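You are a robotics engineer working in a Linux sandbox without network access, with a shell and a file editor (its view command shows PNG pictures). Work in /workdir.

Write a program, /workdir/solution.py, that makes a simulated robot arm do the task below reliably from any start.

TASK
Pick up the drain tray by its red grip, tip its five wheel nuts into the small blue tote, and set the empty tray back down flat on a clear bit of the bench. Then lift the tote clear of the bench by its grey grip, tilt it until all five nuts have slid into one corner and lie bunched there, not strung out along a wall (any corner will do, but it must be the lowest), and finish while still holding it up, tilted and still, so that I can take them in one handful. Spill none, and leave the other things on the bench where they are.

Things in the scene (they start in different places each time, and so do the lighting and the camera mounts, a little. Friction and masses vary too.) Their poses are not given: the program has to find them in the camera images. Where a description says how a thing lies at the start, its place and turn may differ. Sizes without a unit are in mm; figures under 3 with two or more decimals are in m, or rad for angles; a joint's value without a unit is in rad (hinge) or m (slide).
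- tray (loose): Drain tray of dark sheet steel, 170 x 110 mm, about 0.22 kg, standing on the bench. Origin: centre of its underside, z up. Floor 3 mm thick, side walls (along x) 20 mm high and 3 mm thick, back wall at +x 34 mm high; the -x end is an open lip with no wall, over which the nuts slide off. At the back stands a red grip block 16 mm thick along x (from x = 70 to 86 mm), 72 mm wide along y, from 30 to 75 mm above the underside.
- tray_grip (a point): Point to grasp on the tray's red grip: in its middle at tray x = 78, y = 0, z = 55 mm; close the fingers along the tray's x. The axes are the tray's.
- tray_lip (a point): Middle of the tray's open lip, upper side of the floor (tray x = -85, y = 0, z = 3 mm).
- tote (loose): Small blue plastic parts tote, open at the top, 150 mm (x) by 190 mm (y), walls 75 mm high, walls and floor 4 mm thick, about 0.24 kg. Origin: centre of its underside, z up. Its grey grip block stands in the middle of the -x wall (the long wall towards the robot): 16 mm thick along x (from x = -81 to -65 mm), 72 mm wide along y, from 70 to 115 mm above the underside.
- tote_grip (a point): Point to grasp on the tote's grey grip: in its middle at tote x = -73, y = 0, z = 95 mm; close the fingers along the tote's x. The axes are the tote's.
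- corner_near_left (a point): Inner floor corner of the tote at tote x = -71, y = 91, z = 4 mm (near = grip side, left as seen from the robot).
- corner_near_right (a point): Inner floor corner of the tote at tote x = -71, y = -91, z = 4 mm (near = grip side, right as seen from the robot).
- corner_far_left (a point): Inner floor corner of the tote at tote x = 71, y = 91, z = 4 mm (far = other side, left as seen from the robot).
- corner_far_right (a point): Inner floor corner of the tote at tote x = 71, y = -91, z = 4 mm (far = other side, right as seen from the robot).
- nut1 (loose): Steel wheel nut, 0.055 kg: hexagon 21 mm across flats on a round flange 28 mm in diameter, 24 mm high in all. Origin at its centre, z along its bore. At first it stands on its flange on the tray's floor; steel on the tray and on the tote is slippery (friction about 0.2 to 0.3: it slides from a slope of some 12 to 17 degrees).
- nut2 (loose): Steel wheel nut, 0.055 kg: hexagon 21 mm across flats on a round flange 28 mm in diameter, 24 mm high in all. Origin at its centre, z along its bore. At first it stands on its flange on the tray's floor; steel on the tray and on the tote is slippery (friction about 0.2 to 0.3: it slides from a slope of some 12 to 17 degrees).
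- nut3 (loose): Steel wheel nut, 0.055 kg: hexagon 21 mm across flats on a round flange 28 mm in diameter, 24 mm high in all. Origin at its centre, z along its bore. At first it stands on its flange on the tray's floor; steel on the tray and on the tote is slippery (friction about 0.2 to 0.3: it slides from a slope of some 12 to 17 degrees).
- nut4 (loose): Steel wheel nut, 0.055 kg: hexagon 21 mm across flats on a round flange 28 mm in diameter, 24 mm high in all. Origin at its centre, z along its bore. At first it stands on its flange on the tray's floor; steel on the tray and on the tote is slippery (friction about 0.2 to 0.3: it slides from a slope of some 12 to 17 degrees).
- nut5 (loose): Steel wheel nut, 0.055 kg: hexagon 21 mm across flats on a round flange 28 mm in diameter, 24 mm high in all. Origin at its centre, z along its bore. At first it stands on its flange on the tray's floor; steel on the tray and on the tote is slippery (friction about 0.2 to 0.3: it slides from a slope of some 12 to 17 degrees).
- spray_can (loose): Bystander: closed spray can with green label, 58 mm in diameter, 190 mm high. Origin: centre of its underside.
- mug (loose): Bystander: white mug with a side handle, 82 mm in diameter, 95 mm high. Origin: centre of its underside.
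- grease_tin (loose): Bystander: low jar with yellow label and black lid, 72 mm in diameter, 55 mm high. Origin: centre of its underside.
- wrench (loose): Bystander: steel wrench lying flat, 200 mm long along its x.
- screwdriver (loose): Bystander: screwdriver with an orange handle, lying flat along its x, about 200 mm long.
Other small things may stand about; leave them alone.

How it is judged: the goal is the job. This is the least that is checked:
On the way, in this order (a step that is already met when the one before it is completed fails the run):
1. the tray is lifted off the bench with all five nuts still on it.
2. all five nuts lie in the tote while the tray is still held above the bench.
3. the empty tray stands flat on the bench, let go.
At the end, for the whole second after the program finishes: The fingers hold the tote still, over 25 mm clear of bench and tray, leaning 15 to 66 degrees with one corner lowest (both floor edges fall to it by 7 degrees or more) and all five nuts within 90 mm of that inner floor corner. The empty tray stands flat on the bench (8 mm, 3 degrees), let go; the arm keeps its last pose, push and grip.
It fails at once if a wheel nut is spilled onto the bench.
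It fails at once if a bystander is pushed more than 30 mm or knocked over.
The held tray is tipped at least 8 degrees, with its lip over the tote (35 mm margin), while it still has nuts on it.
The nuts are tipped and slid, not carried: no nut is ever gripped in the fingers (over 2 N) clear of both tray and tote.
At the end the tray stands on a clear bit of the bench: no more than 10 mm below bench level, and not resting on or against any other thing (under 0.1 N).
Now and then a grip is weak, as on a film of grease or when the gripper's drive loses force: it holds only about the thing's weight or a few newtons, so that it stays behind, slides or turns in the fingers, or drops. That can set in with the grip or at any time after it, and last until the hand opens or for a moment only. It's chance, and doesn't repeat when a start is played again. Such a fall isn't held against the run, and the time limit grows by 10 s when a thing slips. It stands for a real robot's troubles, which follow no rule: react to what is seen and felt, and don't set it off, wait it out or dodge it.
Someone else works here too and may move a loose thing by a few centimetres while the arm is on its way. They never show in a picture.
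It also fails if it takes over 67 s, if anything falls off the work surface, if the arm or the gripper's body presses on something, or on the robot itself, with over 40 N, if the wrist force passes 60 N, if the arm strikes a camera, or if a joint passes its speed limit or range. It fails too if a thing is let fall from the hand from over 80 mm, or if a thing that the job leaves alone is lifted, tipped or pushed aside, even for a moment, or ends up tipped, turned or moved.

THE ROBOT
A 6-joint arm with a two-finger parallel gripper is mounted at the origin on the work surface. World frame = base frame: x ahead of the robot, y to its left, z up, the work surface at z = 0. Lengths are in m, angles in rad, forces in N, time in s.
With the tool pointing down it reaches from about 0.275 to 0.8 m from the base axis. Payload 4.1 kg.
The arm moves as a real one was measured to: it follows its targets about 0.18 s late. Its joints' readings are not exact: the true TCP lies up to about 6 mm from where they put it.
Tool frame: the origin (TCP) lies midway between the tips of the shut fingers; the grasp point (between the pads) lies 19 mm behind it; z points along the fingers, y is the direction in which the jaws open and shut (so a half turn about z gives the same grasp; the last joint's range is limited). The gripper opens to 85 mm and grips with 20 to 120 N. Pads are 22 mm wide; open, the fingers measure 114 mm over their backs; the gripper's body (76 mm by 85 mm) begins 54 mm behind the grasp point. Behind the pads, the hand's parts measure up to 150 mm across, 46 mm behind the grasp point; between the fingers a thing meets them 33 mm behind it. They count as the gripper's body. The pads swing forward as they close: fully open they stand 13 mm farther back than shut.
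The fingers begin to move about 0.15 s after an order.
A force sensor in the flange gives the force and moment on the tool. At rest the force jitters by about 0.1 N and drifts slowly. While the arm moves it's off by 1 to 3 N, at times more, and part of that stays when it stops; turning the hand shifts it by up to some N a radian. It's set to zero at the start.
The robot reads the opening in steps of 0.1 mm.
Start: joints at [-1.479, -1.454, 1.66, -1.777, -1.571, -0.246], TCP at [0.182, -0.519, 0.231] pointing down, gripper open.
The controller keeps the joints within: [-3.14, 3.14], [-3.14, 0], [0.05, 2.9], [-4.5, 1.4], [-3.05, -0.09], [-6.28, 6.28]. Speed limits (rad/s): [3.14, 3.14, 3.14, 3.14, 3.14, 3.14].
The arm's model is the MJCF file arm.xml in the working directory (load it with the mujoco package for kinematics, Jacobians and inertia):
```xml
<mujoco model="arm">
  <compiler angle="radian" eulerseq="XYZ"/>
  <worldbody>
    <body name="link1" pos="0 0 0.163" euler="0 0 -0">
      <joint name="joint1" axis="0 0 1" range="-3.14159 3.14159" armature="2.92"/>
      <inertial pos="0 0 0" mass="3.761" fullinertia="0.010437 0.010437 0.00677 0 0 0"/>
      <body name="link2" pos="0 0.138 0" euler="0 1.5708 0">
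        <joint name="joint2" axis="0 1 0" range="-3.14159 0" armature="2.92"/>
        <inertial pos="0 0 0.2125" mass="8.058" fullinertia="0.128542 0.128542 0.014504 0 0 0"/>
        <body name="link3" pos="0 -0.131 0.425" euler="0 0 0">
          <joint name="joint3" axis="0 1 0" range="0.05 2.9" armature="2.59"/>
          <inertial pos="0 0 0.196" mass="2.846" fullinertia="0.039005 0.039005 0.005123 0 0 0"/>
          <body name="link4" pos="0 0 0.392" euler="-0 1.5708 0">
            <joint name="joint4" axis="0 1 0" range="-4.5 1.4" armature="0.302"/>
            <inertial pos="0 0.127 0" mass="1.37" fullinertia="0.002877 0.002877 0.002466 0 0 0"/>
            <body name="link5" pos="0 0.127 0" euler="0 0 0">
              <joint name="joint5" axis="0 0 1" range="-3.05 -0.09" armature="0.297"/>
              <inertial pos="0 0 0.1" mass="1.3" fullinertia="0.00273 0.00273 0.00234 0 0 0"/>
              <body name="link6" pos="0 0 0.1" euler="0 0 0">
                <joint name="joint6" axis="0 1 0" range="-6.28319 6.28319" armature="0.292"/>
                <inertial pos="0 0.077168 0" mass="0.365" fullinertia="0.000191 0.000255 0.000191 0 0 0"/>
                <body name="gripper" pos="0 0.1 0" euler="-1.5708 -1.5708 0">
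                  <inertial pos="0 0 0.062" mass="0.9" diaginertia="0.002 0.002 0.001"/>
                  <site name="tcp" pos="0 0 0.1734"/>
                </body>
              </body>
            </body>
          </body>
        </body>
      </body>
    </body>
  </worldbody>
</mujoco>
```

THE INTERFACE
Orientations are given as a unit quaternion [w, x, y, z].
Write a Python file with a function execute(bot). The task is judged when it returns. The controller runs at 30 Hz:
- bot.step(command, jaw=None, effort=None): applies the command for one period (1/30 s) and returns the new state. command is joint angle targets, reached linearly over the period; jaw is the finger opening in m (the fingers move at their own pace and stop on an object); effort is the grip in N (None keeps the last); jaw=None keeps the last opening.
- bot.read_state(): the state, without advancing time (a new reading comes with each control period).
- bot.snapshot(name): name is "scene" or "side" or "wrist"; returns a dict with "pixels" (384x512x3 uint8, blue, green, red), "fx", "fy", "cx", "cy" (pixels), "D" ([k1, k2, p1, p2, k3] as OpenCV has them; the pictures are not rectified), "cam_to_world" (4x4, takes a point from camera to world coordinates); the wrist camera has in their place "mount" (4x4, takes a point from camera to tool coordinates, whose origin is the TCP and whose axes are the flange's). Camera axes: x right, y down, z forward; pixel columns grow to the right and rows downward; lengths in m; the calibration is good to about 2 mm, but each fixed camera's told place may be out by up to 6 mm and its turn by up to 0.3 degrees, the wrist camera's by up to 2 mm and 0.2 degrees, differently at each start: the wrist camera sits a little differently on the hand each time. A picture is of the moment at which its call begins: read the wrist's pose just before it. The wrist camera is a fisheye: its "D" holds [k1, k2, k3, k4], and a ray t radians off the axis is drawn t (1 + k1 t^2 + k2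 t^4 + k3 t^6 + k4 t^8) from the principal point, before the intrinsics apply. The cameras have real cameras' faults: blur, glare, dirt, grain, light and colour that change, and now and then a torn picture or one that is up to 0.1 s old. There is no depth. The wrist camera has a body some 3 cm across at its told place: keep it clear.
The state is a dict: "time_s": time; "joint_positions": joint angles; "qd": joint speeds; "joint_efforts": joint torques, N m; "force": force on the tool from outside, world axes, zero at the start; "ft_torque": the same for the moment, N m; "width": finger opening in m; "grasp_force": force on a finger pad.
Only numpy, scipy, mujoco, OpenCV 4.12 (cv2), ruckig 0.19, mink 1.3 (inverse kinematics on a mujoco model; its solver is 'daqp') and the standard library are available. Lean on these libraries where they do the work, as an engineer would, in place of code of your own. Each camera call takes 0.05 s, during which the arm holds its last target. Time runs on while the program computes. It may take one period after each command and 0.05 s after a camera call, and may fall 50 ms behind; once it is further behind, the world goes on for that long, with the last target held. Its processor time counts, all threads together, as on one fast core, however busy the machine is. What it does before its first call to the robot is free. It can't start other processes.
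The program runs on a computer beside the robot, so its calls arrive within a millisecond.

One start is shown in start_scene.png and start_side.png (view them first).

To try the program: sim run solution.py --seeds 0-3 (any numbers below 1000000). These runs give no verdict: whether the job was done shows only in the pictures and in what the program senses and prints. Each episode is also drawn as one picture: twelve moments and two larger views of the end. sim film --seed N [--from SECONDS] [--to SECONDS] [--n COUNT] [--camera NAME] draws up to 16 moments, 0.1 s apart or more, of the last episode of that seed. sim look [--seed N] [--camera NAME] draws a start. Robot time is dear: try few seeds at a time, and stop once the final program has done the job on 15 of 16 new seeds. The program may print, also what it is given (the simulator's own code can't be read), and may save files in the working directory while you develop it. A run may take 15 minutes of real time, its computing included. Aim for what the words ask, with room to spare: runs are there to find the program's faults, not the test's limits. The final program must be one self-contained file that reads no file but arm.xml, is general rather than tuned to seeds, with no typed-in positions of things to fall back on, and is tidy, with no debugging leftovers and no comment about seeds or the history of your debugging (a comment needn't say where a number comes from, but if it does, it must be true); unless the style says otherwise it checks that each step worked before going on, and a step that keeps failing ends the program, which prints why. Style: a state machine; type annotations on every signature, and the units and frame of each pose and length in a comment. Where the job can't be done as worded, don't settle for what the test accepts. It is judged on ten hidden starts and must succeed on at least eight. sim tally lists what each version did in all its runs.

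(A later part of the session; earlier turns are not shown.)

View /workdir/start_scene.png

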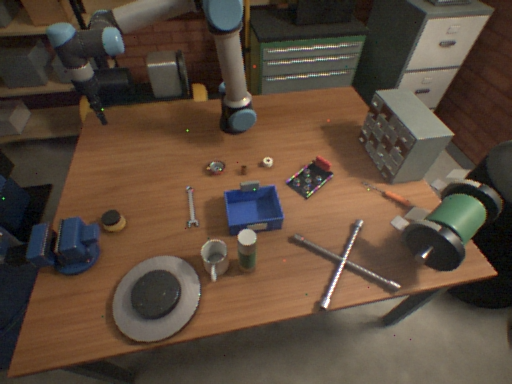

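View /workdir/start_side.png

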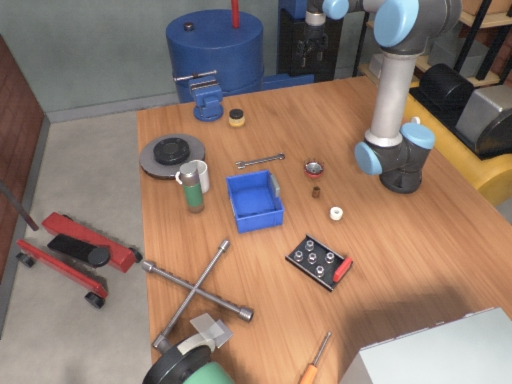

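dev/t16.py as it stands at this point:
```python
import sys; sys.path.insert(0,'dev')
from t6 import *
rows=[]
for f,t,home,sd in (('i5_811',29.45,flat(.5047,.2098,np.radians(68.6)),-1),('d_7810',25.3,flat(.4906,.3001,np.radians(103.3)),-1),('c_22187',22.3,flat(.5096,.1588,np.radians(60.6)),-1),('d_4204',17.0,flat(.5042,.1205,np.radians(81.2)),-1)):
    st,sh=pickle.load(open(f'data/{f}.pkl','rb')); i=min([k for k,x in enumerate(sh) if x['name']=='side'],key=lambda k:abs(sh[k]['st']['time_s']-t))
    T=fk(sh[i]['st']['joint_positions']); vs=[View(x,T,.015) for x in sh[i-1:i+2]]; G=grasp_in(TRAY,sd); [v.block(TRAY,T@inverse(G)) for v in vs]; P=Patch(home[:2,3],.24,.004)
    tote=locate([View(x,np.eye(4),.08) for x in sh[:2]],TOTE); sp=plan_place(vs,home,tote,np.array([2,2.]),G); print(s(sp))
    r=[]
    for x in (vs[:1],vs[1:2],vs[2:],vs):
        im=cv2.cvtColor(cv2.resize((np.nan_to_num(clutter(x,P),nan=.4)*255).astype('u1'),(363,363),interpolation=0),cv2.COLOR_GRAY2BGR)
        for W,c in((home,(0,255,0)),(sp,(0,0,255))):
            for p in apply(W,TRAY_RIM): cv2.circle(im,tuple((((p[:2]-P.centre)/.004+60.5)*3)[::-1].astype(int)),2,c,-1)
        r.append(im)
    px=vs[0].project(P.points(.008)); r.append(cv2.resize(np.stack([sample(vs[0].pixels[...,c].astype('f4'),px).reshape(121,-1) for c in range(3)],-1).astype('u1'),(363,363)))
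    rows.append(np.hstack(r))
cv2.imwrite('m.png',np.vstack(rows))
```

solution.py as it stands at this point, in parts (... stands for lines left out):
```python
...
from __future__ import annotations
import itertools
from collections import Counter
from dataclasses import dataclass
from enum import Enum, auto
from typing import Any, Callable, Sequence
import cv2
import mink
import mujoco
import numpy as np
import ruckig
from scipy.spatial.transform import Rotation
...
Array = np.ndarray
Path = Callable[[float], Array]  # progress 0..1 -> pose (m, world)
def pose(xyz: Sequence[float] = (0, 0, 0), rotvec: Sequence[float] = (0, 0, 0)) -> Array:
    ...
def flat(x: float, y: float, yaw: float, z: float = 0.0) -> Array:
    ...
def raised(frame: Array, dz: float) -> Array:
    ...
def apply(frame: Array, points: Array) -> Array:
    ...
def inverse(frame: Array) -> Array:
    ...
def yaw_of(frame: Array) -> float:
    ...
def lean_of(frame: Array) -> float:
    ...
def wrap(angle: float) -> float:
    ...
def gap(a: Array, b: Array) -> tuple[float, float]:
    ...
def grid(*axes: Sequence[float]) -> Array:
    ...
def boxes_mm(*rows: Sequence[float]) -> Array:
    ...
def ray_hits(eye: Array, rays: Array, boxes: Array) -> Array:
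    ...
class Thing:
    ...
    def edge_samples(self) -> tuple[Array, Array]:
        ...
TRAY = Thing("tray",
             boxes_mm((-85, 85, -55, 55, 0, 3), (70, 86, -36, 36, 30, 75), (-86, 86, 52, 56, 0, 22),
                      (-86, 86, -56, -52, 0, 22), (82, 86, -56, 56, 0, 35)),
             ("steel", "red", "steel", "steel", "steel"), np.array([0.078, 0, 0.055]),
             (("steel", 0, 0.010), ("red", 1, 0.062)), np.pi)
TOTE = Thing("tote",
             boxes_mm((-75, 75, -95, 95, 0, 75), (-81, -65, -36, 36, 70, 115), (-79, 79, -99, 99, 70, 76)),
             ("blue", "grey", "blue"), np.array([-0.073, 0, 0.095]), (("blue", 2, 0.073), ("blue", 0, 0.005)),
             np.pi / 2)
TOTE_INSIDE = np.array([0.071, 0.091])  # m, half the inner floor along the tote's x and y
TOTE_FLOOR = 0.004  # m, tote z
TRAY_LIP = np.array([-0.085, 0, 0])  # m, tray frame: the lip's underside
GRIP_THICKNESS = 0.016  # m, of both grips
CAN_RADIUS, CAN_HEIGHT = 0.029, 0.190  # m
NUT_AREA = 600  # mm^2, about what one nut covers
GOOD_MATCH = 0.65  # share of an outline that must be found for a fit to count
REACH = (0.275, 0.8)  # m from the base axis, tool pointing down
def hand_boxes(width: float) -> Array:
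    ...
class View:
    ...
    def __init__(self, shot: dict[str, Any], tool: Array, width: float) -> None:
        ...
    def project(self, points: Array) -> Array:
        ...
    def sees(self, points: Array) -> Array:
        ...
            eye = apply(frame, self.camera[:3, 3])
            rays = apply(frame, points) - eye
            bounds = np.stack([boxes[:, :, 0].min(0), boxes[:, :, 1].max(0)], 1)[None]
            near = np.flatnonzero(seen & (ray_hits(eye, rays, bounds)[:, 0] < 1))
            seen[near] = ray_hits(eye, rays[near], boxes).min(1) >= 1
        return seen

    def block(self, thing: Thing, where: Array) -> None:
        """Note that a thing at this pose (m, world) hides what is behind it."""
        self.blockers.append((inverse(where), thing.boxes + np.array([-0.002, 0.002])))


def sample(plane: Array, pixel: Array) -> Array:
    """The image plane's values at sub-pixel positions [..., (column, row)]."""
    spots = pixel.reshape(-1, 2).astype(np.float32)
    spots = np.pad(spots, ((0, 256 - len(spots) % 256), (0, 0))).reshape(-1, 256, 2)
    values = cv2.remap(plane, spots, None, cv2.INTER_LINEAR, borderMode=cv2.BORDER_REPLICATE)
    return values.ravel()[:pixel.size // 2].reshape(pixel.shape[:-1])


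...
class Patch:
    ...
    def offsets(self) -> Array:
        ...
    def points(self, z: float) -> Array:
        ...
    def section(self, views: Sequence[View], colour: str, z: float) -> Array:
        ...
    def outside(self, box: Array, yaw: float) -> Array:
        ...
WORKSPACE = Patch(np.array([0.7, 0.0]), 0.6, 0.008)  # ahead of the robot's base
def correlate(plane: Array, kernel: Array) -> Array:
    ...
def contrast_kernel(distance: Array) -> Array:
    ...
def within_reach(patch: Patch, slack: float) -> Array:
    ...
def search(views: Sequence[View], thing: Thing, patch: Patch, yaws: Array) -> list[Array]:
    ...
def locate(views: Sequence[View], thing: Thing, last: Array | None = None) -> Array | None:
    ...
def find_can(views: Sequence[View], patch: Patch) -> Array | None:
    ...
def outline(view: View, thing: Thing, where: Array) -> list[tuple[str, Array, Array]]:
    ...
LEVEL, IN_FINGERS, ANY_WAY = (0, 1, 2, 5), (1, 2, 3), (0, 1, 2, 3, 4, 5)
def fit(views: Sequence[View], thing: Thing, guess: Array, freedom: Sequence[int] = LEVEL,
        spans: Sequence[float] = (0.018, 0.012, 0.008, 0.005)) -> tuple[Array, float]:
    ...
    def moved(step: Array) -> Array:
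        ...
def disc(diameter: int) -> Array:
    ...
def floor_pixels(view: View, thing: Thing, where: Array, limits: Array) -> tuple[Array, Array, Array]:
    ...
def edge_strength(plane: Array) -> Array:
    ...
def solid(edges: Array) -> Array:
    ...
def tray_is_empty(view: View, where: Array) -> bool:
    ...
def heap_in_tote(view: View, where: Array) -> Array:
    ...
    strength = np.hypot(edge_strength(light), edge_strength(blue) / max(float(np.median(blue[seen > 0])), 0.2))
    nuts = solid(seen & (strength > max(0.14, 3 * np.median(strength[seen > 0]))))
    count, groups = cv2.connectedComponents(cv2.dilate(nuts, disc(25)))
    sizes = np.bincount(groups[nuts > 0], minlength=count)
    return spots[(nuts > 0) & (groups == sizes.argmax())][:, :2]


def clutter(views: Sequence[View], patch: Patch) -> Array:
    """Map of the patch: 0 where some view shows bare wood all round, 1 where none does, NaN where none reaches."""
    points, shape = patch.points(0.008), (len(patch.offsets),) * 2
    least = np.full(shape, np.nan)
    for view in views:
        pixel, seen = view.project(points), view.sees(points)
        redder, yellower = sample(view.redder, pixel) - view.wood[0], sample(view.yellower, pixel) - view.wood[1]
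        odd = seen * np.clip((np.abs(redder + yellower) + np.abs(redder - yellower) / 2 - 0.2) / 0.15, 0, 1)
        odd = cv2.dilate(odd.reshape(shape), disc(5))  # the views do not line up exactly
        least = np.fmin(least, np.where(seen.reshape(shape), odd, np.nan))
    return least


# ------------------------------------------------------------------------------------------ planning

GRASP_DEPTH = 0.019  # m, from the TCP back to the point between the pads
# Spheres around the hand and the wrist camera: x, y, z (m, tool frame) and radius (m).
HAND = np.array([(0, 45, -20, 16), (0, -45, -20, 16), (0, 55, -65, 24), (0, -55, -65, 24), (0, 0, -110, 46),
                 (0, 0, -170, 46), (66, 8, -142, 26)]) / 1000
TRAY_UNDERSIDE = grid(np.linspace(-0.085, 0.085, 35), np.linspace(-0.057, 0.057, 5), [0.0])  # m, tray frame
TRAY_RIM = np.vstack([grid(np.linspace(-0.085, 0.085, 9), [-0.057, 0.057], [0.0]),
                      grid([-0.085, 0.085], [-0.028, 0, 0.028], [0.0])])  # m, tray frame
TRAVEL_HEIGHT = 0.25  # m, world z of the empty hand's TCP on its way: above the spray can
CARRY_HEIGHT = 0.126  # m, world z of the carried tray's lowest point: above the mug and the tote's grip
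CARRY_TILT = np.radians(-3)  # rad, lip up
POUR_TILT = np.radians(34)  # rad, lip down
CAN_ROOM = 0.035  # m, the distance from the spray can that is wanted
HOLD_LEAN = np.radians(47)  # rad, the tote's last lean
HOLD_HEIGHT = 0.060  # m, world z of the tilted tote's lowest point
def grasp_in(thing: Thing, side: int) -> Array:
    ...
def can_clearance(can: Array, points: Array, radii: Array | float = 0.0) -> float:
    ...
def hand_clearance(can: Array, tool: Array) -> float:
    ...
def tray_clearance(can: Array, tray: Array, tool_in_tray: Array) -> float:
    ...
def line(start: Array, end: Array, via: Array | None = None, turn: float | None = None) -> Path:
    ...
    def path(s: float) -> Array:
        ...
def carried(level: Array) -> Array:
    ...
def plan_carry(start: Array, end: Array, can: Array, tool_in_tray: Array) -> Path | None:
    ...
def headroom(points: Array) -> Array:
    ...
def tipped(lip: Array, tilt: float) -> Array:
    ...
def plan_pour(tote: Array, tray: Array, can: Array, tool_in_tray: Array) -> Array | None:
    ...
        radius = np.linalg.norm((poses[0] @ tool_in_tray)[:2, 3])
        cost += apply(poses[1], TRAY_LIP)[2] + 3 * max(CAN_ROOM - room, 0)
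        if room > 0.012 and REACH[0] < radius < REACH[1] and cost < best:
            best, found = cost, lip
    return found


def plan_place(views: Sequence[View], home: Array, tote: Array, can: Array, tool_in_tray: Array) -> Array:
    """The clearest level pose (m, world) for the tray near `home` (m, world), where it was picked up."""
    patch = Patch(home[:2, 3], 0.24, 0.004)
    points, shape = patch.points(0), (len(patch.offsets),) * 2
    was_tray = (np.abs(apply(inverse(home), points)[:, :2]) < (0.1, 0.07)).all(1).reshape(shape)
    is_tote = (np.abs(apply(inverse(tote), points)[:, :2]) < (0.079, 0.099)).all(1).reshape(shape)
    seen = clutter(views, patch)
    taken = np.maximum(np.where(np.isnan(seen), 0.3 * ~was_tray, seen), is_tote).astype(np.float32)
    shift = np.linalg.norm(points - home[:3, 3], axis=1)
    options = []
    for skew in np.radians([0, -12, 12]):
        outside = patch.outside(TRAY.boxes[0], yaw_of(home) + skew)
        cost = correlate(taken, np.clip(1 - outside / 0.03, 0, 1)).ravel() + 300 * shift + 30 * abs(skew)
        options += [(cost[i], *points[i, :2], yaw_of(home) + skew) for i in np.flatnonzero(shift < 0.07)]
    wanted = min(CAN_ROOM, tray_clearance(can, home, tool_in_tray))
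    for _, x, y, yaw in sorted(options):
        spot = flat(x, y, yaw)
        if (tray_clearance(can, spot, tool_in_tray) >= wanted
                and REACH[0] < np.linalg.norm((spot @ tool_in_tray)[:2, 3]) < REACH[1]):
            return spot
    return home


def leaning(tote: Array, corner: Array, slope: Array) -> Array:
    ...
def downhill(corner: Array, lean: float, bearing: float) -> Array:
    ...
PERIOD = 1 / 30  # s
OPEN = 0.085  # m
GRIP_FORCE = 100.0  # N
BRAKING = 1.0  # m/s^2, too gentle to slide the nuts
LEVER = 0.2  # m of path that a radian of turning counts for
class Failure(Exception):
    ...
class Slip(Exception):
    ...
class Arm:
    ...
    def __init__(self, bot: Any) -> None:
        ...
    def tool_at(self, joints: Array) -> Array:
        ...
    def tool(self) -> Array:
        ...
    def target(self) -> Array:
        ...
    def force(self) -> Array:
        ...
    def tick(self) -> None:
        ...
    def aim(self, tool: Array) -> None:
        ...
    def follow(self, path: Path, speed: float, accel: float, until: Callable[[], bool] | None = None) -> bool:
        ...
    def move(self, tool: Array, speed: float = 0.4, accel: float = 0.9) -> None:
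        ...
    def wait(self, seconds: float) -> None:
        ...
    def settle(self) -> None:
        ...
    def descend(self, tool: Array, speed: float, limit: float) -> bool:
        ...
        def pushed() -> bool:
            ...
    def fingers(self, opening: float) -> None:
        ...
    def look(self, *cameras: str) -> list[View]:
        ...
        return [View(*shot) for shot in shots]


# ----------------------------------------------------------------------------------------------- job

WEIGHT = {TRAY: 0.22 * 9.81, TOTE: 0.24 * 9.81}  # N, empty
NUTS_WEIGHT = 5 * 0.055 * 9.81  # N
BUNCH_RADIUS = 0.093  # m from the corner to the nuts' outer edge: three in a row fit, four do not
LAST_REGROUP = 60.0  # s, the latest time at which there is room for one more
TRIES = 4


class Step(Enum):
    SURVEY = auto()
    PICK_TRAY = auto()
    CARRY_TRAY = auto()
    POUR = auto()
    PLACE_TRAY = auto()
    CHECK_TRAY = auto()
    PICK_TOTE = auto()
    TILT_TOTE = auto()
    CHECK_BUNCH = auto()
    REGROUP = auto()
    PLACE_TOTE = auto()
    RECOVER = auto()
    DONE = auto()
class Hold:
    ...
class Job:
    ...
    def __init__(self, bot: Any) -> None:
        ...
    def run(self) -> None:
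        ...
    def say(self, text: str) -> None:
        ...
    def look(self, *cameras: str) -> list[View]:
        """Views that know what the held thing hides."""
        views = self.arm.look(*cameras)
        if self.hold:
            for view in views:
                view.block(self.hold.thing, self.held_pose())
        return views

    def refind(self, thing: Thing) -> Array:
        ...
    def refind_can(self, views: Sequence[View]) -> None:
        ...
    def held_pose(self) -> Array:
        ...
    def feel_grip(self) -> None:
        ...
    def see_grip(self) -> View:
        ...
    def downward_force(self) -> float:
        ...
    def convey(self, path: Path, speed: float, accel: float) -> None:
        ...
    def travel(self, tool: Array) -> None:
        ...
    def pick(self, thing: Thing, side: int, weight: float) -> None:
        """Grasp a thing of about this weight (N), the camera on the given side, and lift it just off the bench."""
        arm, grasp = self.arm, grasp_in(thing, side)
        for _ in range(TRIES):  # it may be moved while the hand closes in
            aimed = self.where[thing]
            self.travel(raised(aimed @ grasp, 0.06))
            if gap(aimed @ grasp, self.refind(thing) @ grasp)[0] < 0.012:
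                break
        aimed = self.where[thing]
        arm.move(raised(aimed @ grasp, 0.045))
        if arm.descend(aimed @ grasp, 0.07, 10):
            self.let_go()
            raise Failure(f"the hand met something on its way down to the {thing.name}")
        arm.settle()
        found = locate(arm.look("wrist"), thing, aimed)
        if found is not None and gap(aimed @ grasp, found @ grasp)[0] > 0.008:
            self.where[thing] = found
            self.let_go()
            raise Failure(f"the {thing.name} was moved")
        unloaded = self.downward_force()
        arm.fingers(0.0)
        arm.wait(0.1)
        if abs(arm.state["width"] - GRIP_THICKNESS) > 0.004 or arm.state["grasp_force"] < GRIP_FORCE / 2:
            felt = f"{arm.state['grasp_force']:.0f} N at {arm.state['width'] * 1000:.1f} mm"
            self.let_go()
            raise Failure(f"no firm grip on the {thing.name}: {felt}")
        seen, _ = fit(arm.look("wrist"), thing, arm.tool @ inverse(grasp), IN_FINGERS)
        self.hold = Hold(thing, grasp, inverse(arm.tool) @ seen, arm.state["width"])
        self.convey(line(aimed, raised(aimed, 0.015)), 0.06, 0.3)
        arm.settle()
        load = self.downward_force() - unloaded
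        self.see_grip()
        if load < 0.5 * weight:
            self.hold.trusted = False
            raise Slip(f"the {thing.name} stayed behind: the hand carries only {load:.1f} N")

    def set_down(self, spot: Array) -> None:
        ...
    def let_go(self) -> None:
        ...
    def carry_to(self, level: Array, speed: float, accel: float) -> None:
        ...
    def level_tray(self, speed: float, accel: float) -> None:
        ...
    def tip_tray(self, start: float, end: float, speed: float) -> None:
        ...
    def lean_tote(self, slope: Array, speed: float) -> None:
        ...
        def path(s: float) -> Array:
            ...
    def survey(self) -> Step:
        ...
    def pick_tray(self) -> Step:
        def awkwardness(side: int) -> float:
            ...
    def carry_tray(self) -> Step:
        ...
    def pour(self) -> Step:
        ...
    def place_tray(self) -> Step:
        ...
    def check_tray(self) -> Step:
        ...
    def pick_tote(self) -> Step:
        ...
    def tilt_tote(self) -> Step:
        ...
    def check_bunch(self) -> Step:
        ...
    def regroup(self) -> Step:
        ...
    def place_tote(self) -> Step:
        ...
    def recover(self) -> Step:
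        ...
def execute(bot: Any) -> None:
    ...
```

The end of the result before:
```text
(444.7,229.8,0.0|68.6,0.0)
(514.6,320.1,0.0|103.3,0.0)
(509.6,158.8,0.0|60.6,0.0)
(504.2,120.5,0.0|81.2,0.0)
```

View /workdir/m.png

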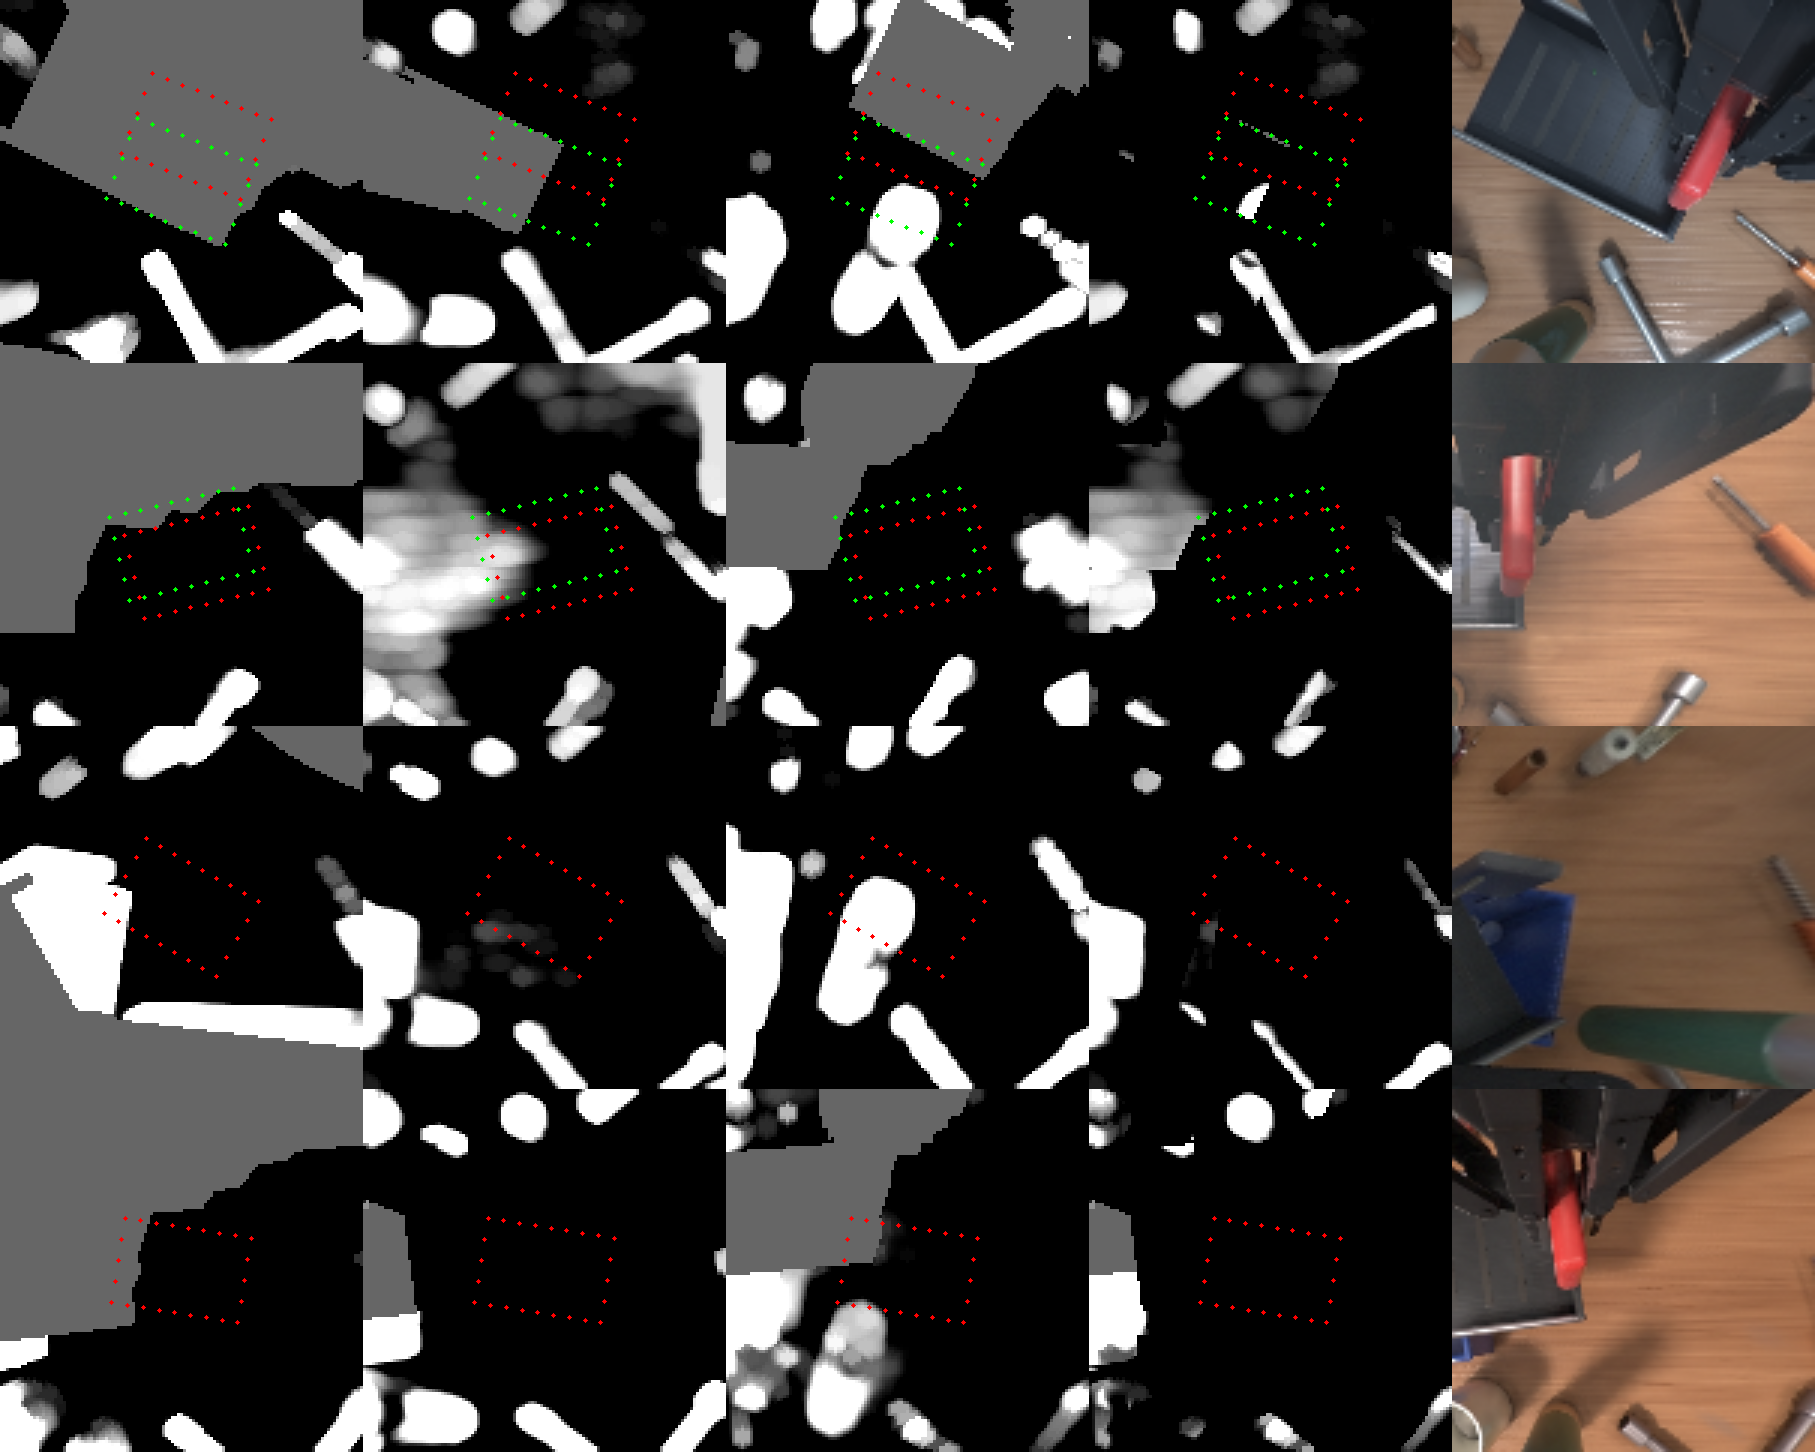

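```bash
cd /workdir; python - <<'E'
s=open('dev/src.py').read()
def rep(a,b):
    global s
    assert s.count(a)>=1,a
    s=s.replace(a,b)
def between(a,b,new):
    global s
    i=s.index(a); j=s.index(b,i); s=s[:i]+new+s[j:]
between('    def block(self','def sample','''    def block(self, boxes: Array, where: Array) -> None:
        """Note that boxes (m, own frame) at this pose (m, world) hide what is behind them."""
        self.blockers.append((inverse(where), boxes + np.array([-0.002, 0.002])))


''')
rep("view.block(self.hold.thing, ","view.block(self.hold.thing.boxes, ")
between('def clutter(','# ------------------------------------------------------------------------------------------ planning','''def clutter(view: View, patch: Patch) -> Array:
    """Map of the patch: 0 on bare wood, 1 on or next to anything else, NaN where the view does not reach."""
    points, shape = patch.points(0.008), (len(patch.offsets),) * 2
    pixel, seen = view.project(points), view.sees(points)
    redder, yellower = sample(view.redder, pixel) - view.wood[0], sample(view.yellower, pixel) - view.wood[1]
    odd = seen * np.clip((np.abs(redder + yellower) + np.abs(redder - yellower) / 2 - 0.2) / 0.15, 0, 1)
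    return np.where(seen.reshape(shape), cv2.dilate(odd.reshape(shape), disc(5)), np.nan)


''')
between('def plan_place(','    shift = np.linalg','''def plan_place(views: Sequence[View], home: Array, tote: Array, can: Array, tool_in_tray: Array) -> Array:
    """Where to set the tray (m, world): `home` (m, world), where it stood, or else the clearest spot near it."""
    patch = Patch(home[:2, 3], 0.24, 0.004)
    points, shape = patch.points(0), (len(patch.offsets),) * 2
    for view in views:
        view.block(TOTE.boxes, tote)
        view.block(np.array([[(-CAN_RADIUS, CAN_RADIUS)] * 2 + [(0, CAN_HEIGHT)]]), flat(*can, 0))
    maps = np.ma.masked_invalid([clutter(view, patch) for view in views])
    was_tray = (np.abs(apply(inverse(home), points)[:, :2]) < (0.092, 0.062)).all(1).reshape(shape)
    near_tote = (np.abs(apply(inverse(tote), points)[:, :2]) < (0.089, 0.109)).all(1).reshape(shape)
    agreed = maps.min(0).filled(0) * (maps.count(0) > 1)  # glare fools one view at a time
    if np.maximum(agreed, near_tote)[was_tray].sum() < 4 and tray_clearance(can, home, tool_in_tray) > 0.015:
        return home
    taken = np.maximum(np.where(was_tray, agreed, maps.mean(0).filled(0.3)), near_tote).astype(np.float32)
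''')
rep("np.clip(1 - outside / 0.03, 0, 1)","np.clip(1 - outside / 0.02, 0, 1)")
rep('''    wanted = min(CAN_ROOM, tray_clearance(can, home, tool_in_tray))
''','')
rep("tray_clearance(can, spot, tool_in_tray) >= wanted\n","tray_clearance(can, spot, tool_in_tray) > 0.015\n")
# weight check on the tote
rep('''    def pick(self, thing: Thing, side: int) -> None:
        """Grasp a thing with the camera on the given side of it, and lift it just off what it lies on."""''','''    def pick(self, thing: Thing, side: int) -> float:
        """Grasp a thing with the camera on the given side of it, lift it a little and return its weight (N)."""''')
rep('''carries only {load:.1f} N")
''','''carries only {load:.1f} N")
        return load
''')
rep('''        self.pick(TOTE, int(self.corner[1]))
''','''        load = self.pick(TOTE, int(self.corner[1]))
        if load < 0.75 * (WEIGHT[TOTE] + NUTS * NUT_WEIGHT):
            self.complain(Step.PICK_TOTE, f"the tote weighs only {load:.1f} N: it is slipping, or nuts were spilled")
            return Step.PLACE_TOTE
''')
rep("BUNCH_RADIUS =","NUT_WEIGHT = 0.055 * 9.81  # N\nBUNCH_RADIUS =")
open('dev/src.py','w').write(s)
t=open('dev/t16.py').read().replace("v.block(TRAY,","v.block(TRAY.boxes,")
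t=t[:t.index("; print(s(sp))")]+'''; print(s(home),s(sp),s(plan_place(vs,home,home@flat(-.19,0,-1.5),np.array([2,2.]),G)),s(plan_place(vs,home@flat(.07,0,0),tote,np.array([2,2.]),G)))
'''
open('dev/t16.py','w').write(t)
E
python dev/t16.py; grep -h "load" out*.txt | awk '{print $NF}' | sort -n | xargs; sed -n '/^class Job/,$p' dev/src.py | grep -v DBG
```

```text
(504.7,209.8,0.0|68.6,0.0) (504.7,209.8,0.0|68.6,0.0) (500.7,237.8,0.0|68.6,0.0) (530.2,275.0,0.0|68.6,0.0)
(490.6,300.1,0.0|103.3,0.0) (490.6,300.1,0.0|103.3,0.0) (502.6,328.1,0.0|103.3,0.0) (474.5,368.2,0.0|103.3,0.0)
(509.6,158.8,0.0|60.6,0.0) (509.6,158.8,0.0|60.6,0.0) (509.6,186.8,0.0|60.6,0.0) (544.0,219.8,0.0|60.6,0.0)
(504.2,120.5,0.0|81.2,0.0) (504.2,120.5,0.0|81.2,0.0) (496.2,148.5,0.0|81.2,0.0) (514.9,189.7,0.0|81.2,0.0)
2.373 3.613 3.797 4.795 4.964 5.012 5.031 5.059 5.197 5.220 5.221 5.384 5.410 5.641 5.715 5.724 5.914 5.960 6.106 6.251 6.256 6.273
class Job:
    """The state machine: each step is a method that does its part, checks it and names the next step."""

    def __init__(self, bot: Any) -> None:
        self.arm = Arm(bot)
        self.where: dict[Thing, Array] = {}  # m, world: where each thing stands or was picked up
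        self.can = np.zeros(2)  # m, world x and y
        self.hold: Hold | None = None
        self.lip = np.eye(4)  # m, tote frame: level pose of the tray's lip for the pour
        self.corner: Array | None = None  # signs of the chosen corner's x and y (tote frame), once tipping began
        self.slope = np.zeros(2)  # rad, tote x and y: see leaning()
        self.straggler = np.zeros(2)  # m along the tote's x and y, from the corner to the farthest nut
        self.home = np.eye(4)  # m, world: where the tray last stood clear
        self.poured = False
        self.fallen = False  # the tray was dropped and has not been set down since
        self.failures: Counter[Step] = Counter()
        self.regroups = 0

    def run(self) -> None:
        step = Step.SURVEY
        while step is not Step.DONE:
            try:
                step = getattr(self, step.name.lower())()
            except Failure as trouble:
                self.complain(step, str(trouble))
            except Slip as trouble:
                self.complain(step, str(trouble))
                step = Step.RECOVER
            for failing, count in self.failures.items():
                if count >= TRIES:
                    self.say(f"giving up: {failing.name} failed {count} times")
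                    return

    def complain(self, step: Step, why: str) -> None:
        self.failures[step] += 1
        self.say(f"{step.name}: {why}")

    def say(self, text: str) -> None:
        print(f"[{self.arm.state['time_s']:4.1f} s] {text}")

    # -------------------------------------------------------------------------------------- sensing

    def look(self, *cameras: str) -> list[View]:
        """Views that know what the held thing hides."""
        views = self.arm.look(*cameras)
        if self.hold:
            for view in views:
                view.block(self.hold.thing.boxes, self.held_pose())
        return views

    def refind(self, thing: Thing) -> Array:
        """Update and return the pose (m, world) of a thing that is not held, by the wrist camera if that sees it."""
        last = self.where[thing]
        for cameras, near in ((("wrist",), last), (("wrist", "side", "scene"), last), (("side", "scene"), None)):
            if not is_level(last):
                where, matched = fit(self.look("wrist", "side", "scene"), thing, last, ANY_WAY)
                found = where if matched > 0.45 and lean_of(where) < STEEPEST_GRASP else None
            else:
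                found = locate(self.look(*cameras), thing, near)
            if found is not None:
                self.where[thing] = found
                return found
        raise Failure(f"the {thing.name} is not seen")

    def refind_can(self, views: Sequence[View]) -> None:
        found = find_can(views, Patch(self.can, 0.12, 0.005))
        self.can = self.can if found is None else found

    def held_pose(self) -> Array:
        """Pose (m, world) of the held thing."""
        return self.arm.target @ inverse(self.hold.tool_in_thing)

    def feel_grip(self) -> None:
        """Raise Slip if the fingers' opening or force has changed; after a slip, only if they are empty."""
        state, hold = self.arm.state, self.hold
        if state["width"] < GRIP_THICKNESS / 2:
            raise Slip(f"the {hold.thing.name} has left the fingers")
        if hold.trusted and (abs(state["width"] - hold.width) > 0.0015 or state["grasp_force"] < GRIP_FORCE / 2):
            raise Slip(f"the grip gave: {state['grasp_force']:.0f} N at {state['width'] * 1000:.1f} mm")

    def see_grip(self) -> tuple[View, Array]:
        """Look at the held thing: the view, and its pose (m, world) there.

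        If two pictures in a row show that it has moved in the fingers, the hold is brought up to date, and Slip
        is raised unless it had slipped before.
        """
        hold, thing = self.hold, self.hold.thing
        grip = pose(thing.grip)
        rolls = (0, 0.3, -0.3, 0.6, -0.6) if 3 in thing.play else (0,)
        for _ in range(2):
            view, = self.arm.look("wrist")
            expected = self.arm.tool @ hold.seen_in_tool
            guesses = [expected @ grip @ pose((0, 0, -slide), (roll, 0, 0)) @ inverse(grip)
                       for roll, slide in grid(rolls, (0, 0.02))]
            where, matched = best_fit([view], thing, guesses, thing.play, 0.7 * hold.matched)
            moved = inverse(expected @ grip) @ where @ grip
            moved[2, 3] = min(moved[2, 3], 0)  # what lies behind it can make it look nearer; it cannot slide up
            shift, turn = gap(np.eye(4), moved)
            if shift < thing.slack and turn < np.radians(6):
                return view, expected @ grip @ moved @ inverse(grip)
        moved = grip @ moved @ inverse(grip)
        hold.seen_in_tool, hold.tool_in_thing = hold.seen_in_tool @ moved, inverse(moved) @ hold.tool_in_thing
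        if hold.trusted:
            raise Slip(f"the {thing.name} moved in the fingers: {shift * 1000:.0f} mm, {np.degrees(turn):.0f} deg")
        return view, where

    def tote_was_moved(self) -> bool:
        """Whether the tote, under the held tray, is seen away from its known place."""
        known = self.where[TOTE]
        for _ in range(2):
            found = locate(self.look("wrist", "scene"), TOTE, known)
            if found is None or gap(known, found)[0] < 0.012:
                return False
            self.arm.settle()
        return True

    def downward_force(self) -> float:
        """The pull (N, along world -z) on the resting tool, averaged over a few periods."""
        readings = []
        for _ in range(4):
            self.arm.tick()
            readings.append(-self.arm.force[2])
        return float(np.mean(readings))

    # -------------------------------------------------------------------------------------- handling

    def convey(self, path: Path, speed: float, accel: float) -> None:
        """Move the held thing along a path (m, world) within the TCP's speed (m/s) and accel (m/s^2)."""
        self.arm.watch = self.feel_grip
        self.arm.follow(lambda s: path(s) @ self.hold.tool_in_thing, speed, accel)

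    def travel(self, tool: Array) -> None:
        """Bring the empty hand to a TCP pose (m, world), over the top of everything unless it is near."""
        start = self.arm.target
        if np.linalg.norm(start[:2, 3] - tool[:2, 3]) > 0.08 or gap(start, tool)[1] > 0.8:
            if start[2, 3] < TRAVEL_HEIGHT - 0.03:
                self.arm.move(raised(start, TRAVEL_HEIGHT - start[2, 3]), 0.5, 1.5)
            self.arm.move(raised(tool, TRAVEL_HEIGHT - tool[2, 3]), 0.6, 1.3)
        self.arm.move(tool, 0.4, 1.2)
        self.arm.settle()

    def pick(self, thing: Thing, side: int) -> float:
        """Grasp a thing with the camera on the given side of it, lift it a little and return its weight (N)."""
        arm, grasp = self.arm, grasp_in(thing, side)
        arm.jaw = OPEN if is_level(self.where[thing]) else AJAR  # leaning, a finger is near the bench
        for _ in range(TRIES):  # it may be moved while the hand closes in
            aimed = self.where[thing] @ grasp
            self.travel(aimed @ pose((0, 0, -0.06)))
            if gap(aimed, self.refind(thing) @ grasp)[0] < 0.012:
                break
        where = self.where[thing]
        arm.move(where @ grasp @ pose((0, 0, -0.045)))
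        if arm.descend(where @ grasp, 0.07, 10):
            self.let_go()
            raise Failure(f"the hand met something on its way down to the {thing.name}")
        arm.settle()
        found = locate(arm.look("wrist"), thing, where) if is_level(where) else None
        if found is not None and gap(where @ grasp, found @ grasp)[0] > 0.008:
            self.where[thing] = found
            self.let_go()
            raise Failure(f"the {thing.name} was moved")
        unloaded = self.downward_force()
        arm.fingers(0.0)
        arm.wait(0.1)
        if abs(arm.state["width"] - GRIP_THICKNESS) > 0.004 or arm.state["grasp_force"] < GRIP_FORCE / 2:
            felt = f"{arm.state['grasp_force']:.0f} N at {arm.state['width'] * 1000:.1f} mm"
            self.let_go()
            raise Failure(f"no firm grip on the {thing.name}: {felt}")
        seen, matched = fit(arm.look("wrist"), thing, arm.tool @ inverse(grasp), thing.play)
        self.hold = Hold(thing, grasp, inverse(arm.tool) @ seen, matched, arm.state["width"])
        if thing is TRAY and not self.fallen:
            self.home = where
        self.convey(line(where, raised(where, 0.018)), 0.06, 0.3)
        arm.settle()
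        load = self.downward_force() - unloaded
        self.see_grip()
        if load < 0.5 * WEIGHT[thing]:
            raise Slip(f"the {thing.name} stayed behind: the hand carries only {load:.1f} N")
        return load

    def set_down(self, spot: Array) -> None:
        """Lower the held thing to a level pose (m, world) until the bench is felt, and let go."""
        arm, hold = self.arm, self.hold
        if not hold.trusted:  # it may hang as much as the grip's height lower than it did
            self.lower_to(spot, 0.045)
            self.see_grip()
        doubt = 0.010 if hold.trusted else 0.016  # m, in the thing's height
        self.lower_to(spot, doubt)
        arm.watch = None
        arm.descend(raised(spot, -0.4 * doubt) @ hold.tool_in_thing, 0.018, 2.5)
        self.where[hold.thing] = spot
        self.let_go()

    def lower_to(self, spot: Array, height: float) -> None:
        """Bring the held thing to rest level and at most this high (m) above a pose on the bench (m, world)."""
        start = self.held_pose()
        self.convey(line(start, raised(spot, float(np.clip(start[2, 3], 0, height)))), 0.2, 0.7)
        self.arm.settle()

    def let_go(self) -> None:
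        """Open the fingers and draw them straight back."""
        self.arm.watch = self.hold = None
        self.arm.fingers(max(self.arm.jaw, AJAR))
        self.arm.move(self.arm.target @ pose((0, 0, -0.08)), 0.3, 1.0)

    def carry_to(self, level: Array, speed: float, accel: float) -> None:
        """Carry the tray round the can to above a level pose (m, world), within speed (m/s) and accel (m/s^2)."""
        path = plan_carry(self.held_pose(), carried(level), self.can, self.hold.tool_in_thing)
        if path is None:
            raise Failure("no way round the spray can")
        self.convey(path, speed, accel)

    def level_tray(self, speed: float, accel: float) -> None:
        """Bring the tray to its carrying height and tilt where it is, within speed (m/s) and accel (m/s^2)."""
        tray = self.held_pose()
        lip = flat(*apply(tray, TRAY_LIP)[:2], yaw_of(tray))
        at_lip = line(tray @ pose(TRAY_LIP), carried(lip @ pose(-TRAY_LIP)) @ pose(TRAY_LIP))
        self.convey(lambda s: at_lip(s) @ pose(-TRAY_LIP), speed, accel)

    def lean_tote(self, slope: Array, speed: float) -> None:
        """Change the held tote's slope (rad, tote x and y) within the TCP's speed (m/s)."""
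        start = self.slope

        def path(s: float) -> Array:
            return leaning(self.where[TOTE], self.corner, start + s * (slope - start))

        self.convey(path, speed, 0.6)
        self.slope = slope

    # ---------------------------------------------------------------------------------------- steps

    def survey(self) -> Step:
        """Find the things with the fixed cameras; failing that, add a look from above."""
        cameras = ["scene", "side"]
        if self.failures[Step.SURVEY]:
            self.travel(pose((np.mean(REACH), 0, TRAVEL_HEIGHT + 0.1), (np.pi, 0, 0)))
            cameras.append("wrist")
        views = self.look(*cameras)
        tray, tote, can = locate(views, TRAY), locate(views, TOTE), find_can(views, WORKSPACE)
        for name, found in (("tray", tray), ("tote", tote), ("spray can", can)):
            if found is None:
                raise Failure(f"the {name} is not seen")
        self.where, self.can = {TRAY: tray, TOTE: tote}, can
        return Step.PICK_TRAY

    def pick_tray(self) -> Step:
        def awkwardness(side: int) -> float:
            tool = self.where[TRAY] @ grasp_in(TRAY, side)
            return abs(wrap(yaw_of(tool) - yaw_of(self.arm.target))) + 500 * max(
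                0.025 - hand_clearance(self.can, tool), 0)

        self.pick(TRAY, min((-1, 1), key=awkwardness))
        return Step.PLACE_TRAY if self.poured else Step.CARRY_TRAY

    def carry_tray(self) -> Step:
        """Bring the lip over the tote, and look again there in case the tote or the can was moved."""
        self.level_tray(0.15, 0.4)
        for leg in range(TRIES):
            self.arm.settle()
            self.see_grip()
            views = self.look("wrist", "side", "scene")
            tote = locate(views, TOTE, self.where[TOTE])
            if tote is None:
                raise Failure("the tote is not seen")
            self.refind_can(views)
            self.where[TOTE] = tote
            lip = plan_pour(tote, self.held_pose(), self.can, self.hold.tool_in_thing)
            if lip is None:
                raise Failure("there is no room to pour")
            self.lip, level = lip, tote @ lip @ pose(-TRAY_LIP)
            distance, turn = gap(self.held_pose(), carried(level))
            if distance > 0.004:
                self.carry_to(level, 0.2, 0.35)
            if distance < 0.03 and turn < 0.3:
                return Step.POUR
        raise Failure("the tote's place does not hold still")

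    def pour(self) -> Step:
        """Tip in stages, watching the tote and the grip, and steeper at the end should any nut stay."""
        stages = np.radians([6, 12, 19, 34, 42, 50])
        self.convey(line(self.held_pose(), self.where[TOTE] @ tipped(self.lip, stages[0])), 0.12, 0.3)
        for tilt, steeper in itertools.pairwise(stages):
            if tilt < POUR_TILT:
                if self.tote_was_moved():
                    self.complain(Step.POUR, "the tote was moved")
                    return Step.CARRY_TRAY
                self.see_grip()
            self.corner = np.array([1.0, -np.sign(self.lip[1, 3])])  # far side, at the end the nuts slide towards
            self.convey(lambda s: self.where[TOTE] @ tipped(self.lip, tilt + s * (steeper - tilt)), 0.05, 0.3)
            if steeper >= POUR_TILT:
                self.arm.settle()
                self.arm.wait(0.2)
                view, = self.arm.look("wrist")
                if tray_is_empty(view, self.held_pose()):
                    break
        else:
            self.complain(Step.POUR, "something still shows on the tray; it will be looked at on the bench")
        self.poured = True
        return Step.PLACE_TRAY

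    def place_tray(self) -> Step:
        """Set the tray down: empty, on the clearest spot; after a slip with nuts on it, back where it stood."""
        spot, pace = self.home, (0.3, 0.7) if self.poured else (0.2, 0.4)
        if self.poured or np.linalg.norm(self.held_pose()[:2, 3] - spot[:2, 3]) > 0.02:
            self.level_tray(*pace)
            if self.poured:
                self.arm.settle()
                self.see_grip()
                views = self.look("wrist", "side", "scene")
                self.refind_can(views)
                spot = plan_place(views, self.home, self.where[TOTE], self.can, self.hold.tool_in_thing)
            self.carry_to(spot, *pace)
        self.set_down(spot)
        self.fallen = False
        return Step.CHECK_TRAY

    def check_tray(self) -> Step:
        """See from above that the tray stands flat and empty."""
        self.arm.settle()
        tray = self.refind(TRAY)
        views = self.look("wrist", "side")
        seen, _ = fit(views, TRAY, tray, ANY_WAY)
        self.poured = self.corner is not None and tray_is_empty(views[0], tray)
        if self.poured and lean_of(seen) > np.radians(5):
            self.complain(Step.PLACE_TRAY, "the tray does not stand flat")
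            return Step.PICK_TRAY
        return Step.PICK_TOTE if self.poured else Step.PICK_TRAY

    def find_fallen_tray(self) -> Step:
        """Find a dropped tray, flat or leaning, to pick it up again."""
        self.arm.settle()
        views = self.look("wrist", "side", "scene")
        last = self.where[TRAY]
        standing = locate(views, TRAY, flat(*last[:2, 3], yaw_of(last)))
        lying = locate_fallen_tray(views, last)
        if standing is None and lying is None:
            raise Failure("the fallen tray is not seen")
        is_flat = standing is not None and (lying is None or lean_of(lying) < np.radians(8))
        if not is_flat and lean_of(lying) > STEEPEST_GRASP:
            raise Failure(f"the fallen tray leans {np.degrees(lean_of(lying)):.0f} deg: its grip is out of safe reach")
        self.where[TRAY] = standing if is_flat else lying
        return Step.PICK_TRAY

    def pick_tote(self) -> Step:
        load = self.pick(TOTE, int(self.corner[1]))
        if load < 0.75 * (WEIGHT[TOTE] + NUTS * NUT_WEIGHT):
            self.complain(Step.PICK_TOTE, f"the tote weighs only {load:.1f} N: it is slipping, or nuts were spilled")
            return Step.PLACE_TOTE
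        return Step.TILT_TOTE

    def tilt_tote(self) -> Step:
        self.slope = np.zeros(2)
        self.convey(line(self.held_pose(), leaning(self.where[TOTE], self.corner, self.slope)), 0.15, 0.5)
        self.lean_tote(downhill(self.corner, HOLD_LEAN, np.pi / 4), 0.13)
        return Step.CHECK_BUNCH

    def check_bunch(self) -> Step:
        """Done when the tote stays put in the fingers and nuts show in the corner and nowhere else."""
        self.arm.watch = self.feel_grip
        self.arm.settle()
        _, earlier = self.see_grip()
        self.arm.wait(0.4)
        view, tote = self.see_grip()
        shift, turn = gap(earlier, tote)
        if shift > 0.002 or turn > np.radians(1):
            raise Failure("the tote does not hold still")
        nuts = TOTE_INSIDE - heap_in_tote(view, tote, self.corner) * self.corner
        if len(nuts) < NUTS - 1:  # one may lie under another
            raise Failure(f"only {len(nuts)} nuts show in the corner")
        self.straggler = nuts[np.linalg.norm(nuts, axis=1).argmax()]
        reach = float(np.linalg.norm(self.straggler))
        if reach < BUNCH_RADIUS:
            self.say(f"done: the farthest nut is {reach * 1000:.0f} mm from the low corner")
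            return Step.DONE
        self.say(f"the nuts are strung out to {reach * 1000:.0f} mm from the corner")
        if self.regroups >= REGROUPS or self.arm.state["time_s"] > LAST_REGROUP:
            self.say("giving up: the nuts do not bunch any closer")
            return Step.DONE
        return Step.REGROUP

    def regroup(self) -> Step:
        """Tilt along the wall that the nuts lie against, so that their row buckles, and back."""
        lean, off_wall = np.radians(((50, 2), (56, 10), (52, -6))[self.regroups % 3])
        self.regroups += 1
        bearing = np.pi / 2 - off_wall if self.straggler[1] > self.straggler[0] else off_wall
        self.lean_tote(downhill(self.corner, lean, bearing), 0.25)
        self.arm.wait(0.2)
        self.lean_tote(downhill(self.corner, HOLD_LEAN, np.pi / 4), 0.25)
        return Step.CHECK_BUNCH

    def place_tote(self) -> Step:
        """Put the tote back after a slip, to grasp it afresh."""
        place = self.where[TOTE]
        if lean_of(self.held_pose()) > np.radians(10):
            self.arm.settle()
            self.see_grip()
            self.convey(line(self.held_pose(), raised(place, HOLD_HEIGHT)), 0.25, 0.8)
        self.set_down(place)
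        return Step.PICK_TOTE

    def recover(self) -> Step:
        """After a slip: find a dropped thing again, or put a held one down for a fresh grip."""
        thing, self.hold.trusted = self.hold.thing, False
        if self.arm.state["width"] > GRIP_THICKNESS / 2:
            return Step.PLACE_TRAY if thing is TRAY else Step.PLACE_TOTE
        if thing is TRAY:
            self.where[TRAY], self.fallen = self.held_pose(), True
        self.arm.watch = self.hold = None
        return Step.WITHDRAW

    def withdraw(self) -> Step:
        """Raise the empty hand away from a dropped thing."""
        self.arm.jaw = OPEN
        tool = self.arm.target
        self.arm.move(flat(*tool[:2, 3], yaw_of(tool), TRAVEL_HEIGHT) @ pose(rotvec=(np.pi, 0, 0)), 0.3, 1.0)
        return Step.FIND_FALLEN_TRAY if self.fallen else Step.PICK_TOTE


def execute(bot: Any) -> None:
    Job(bot).run()
```

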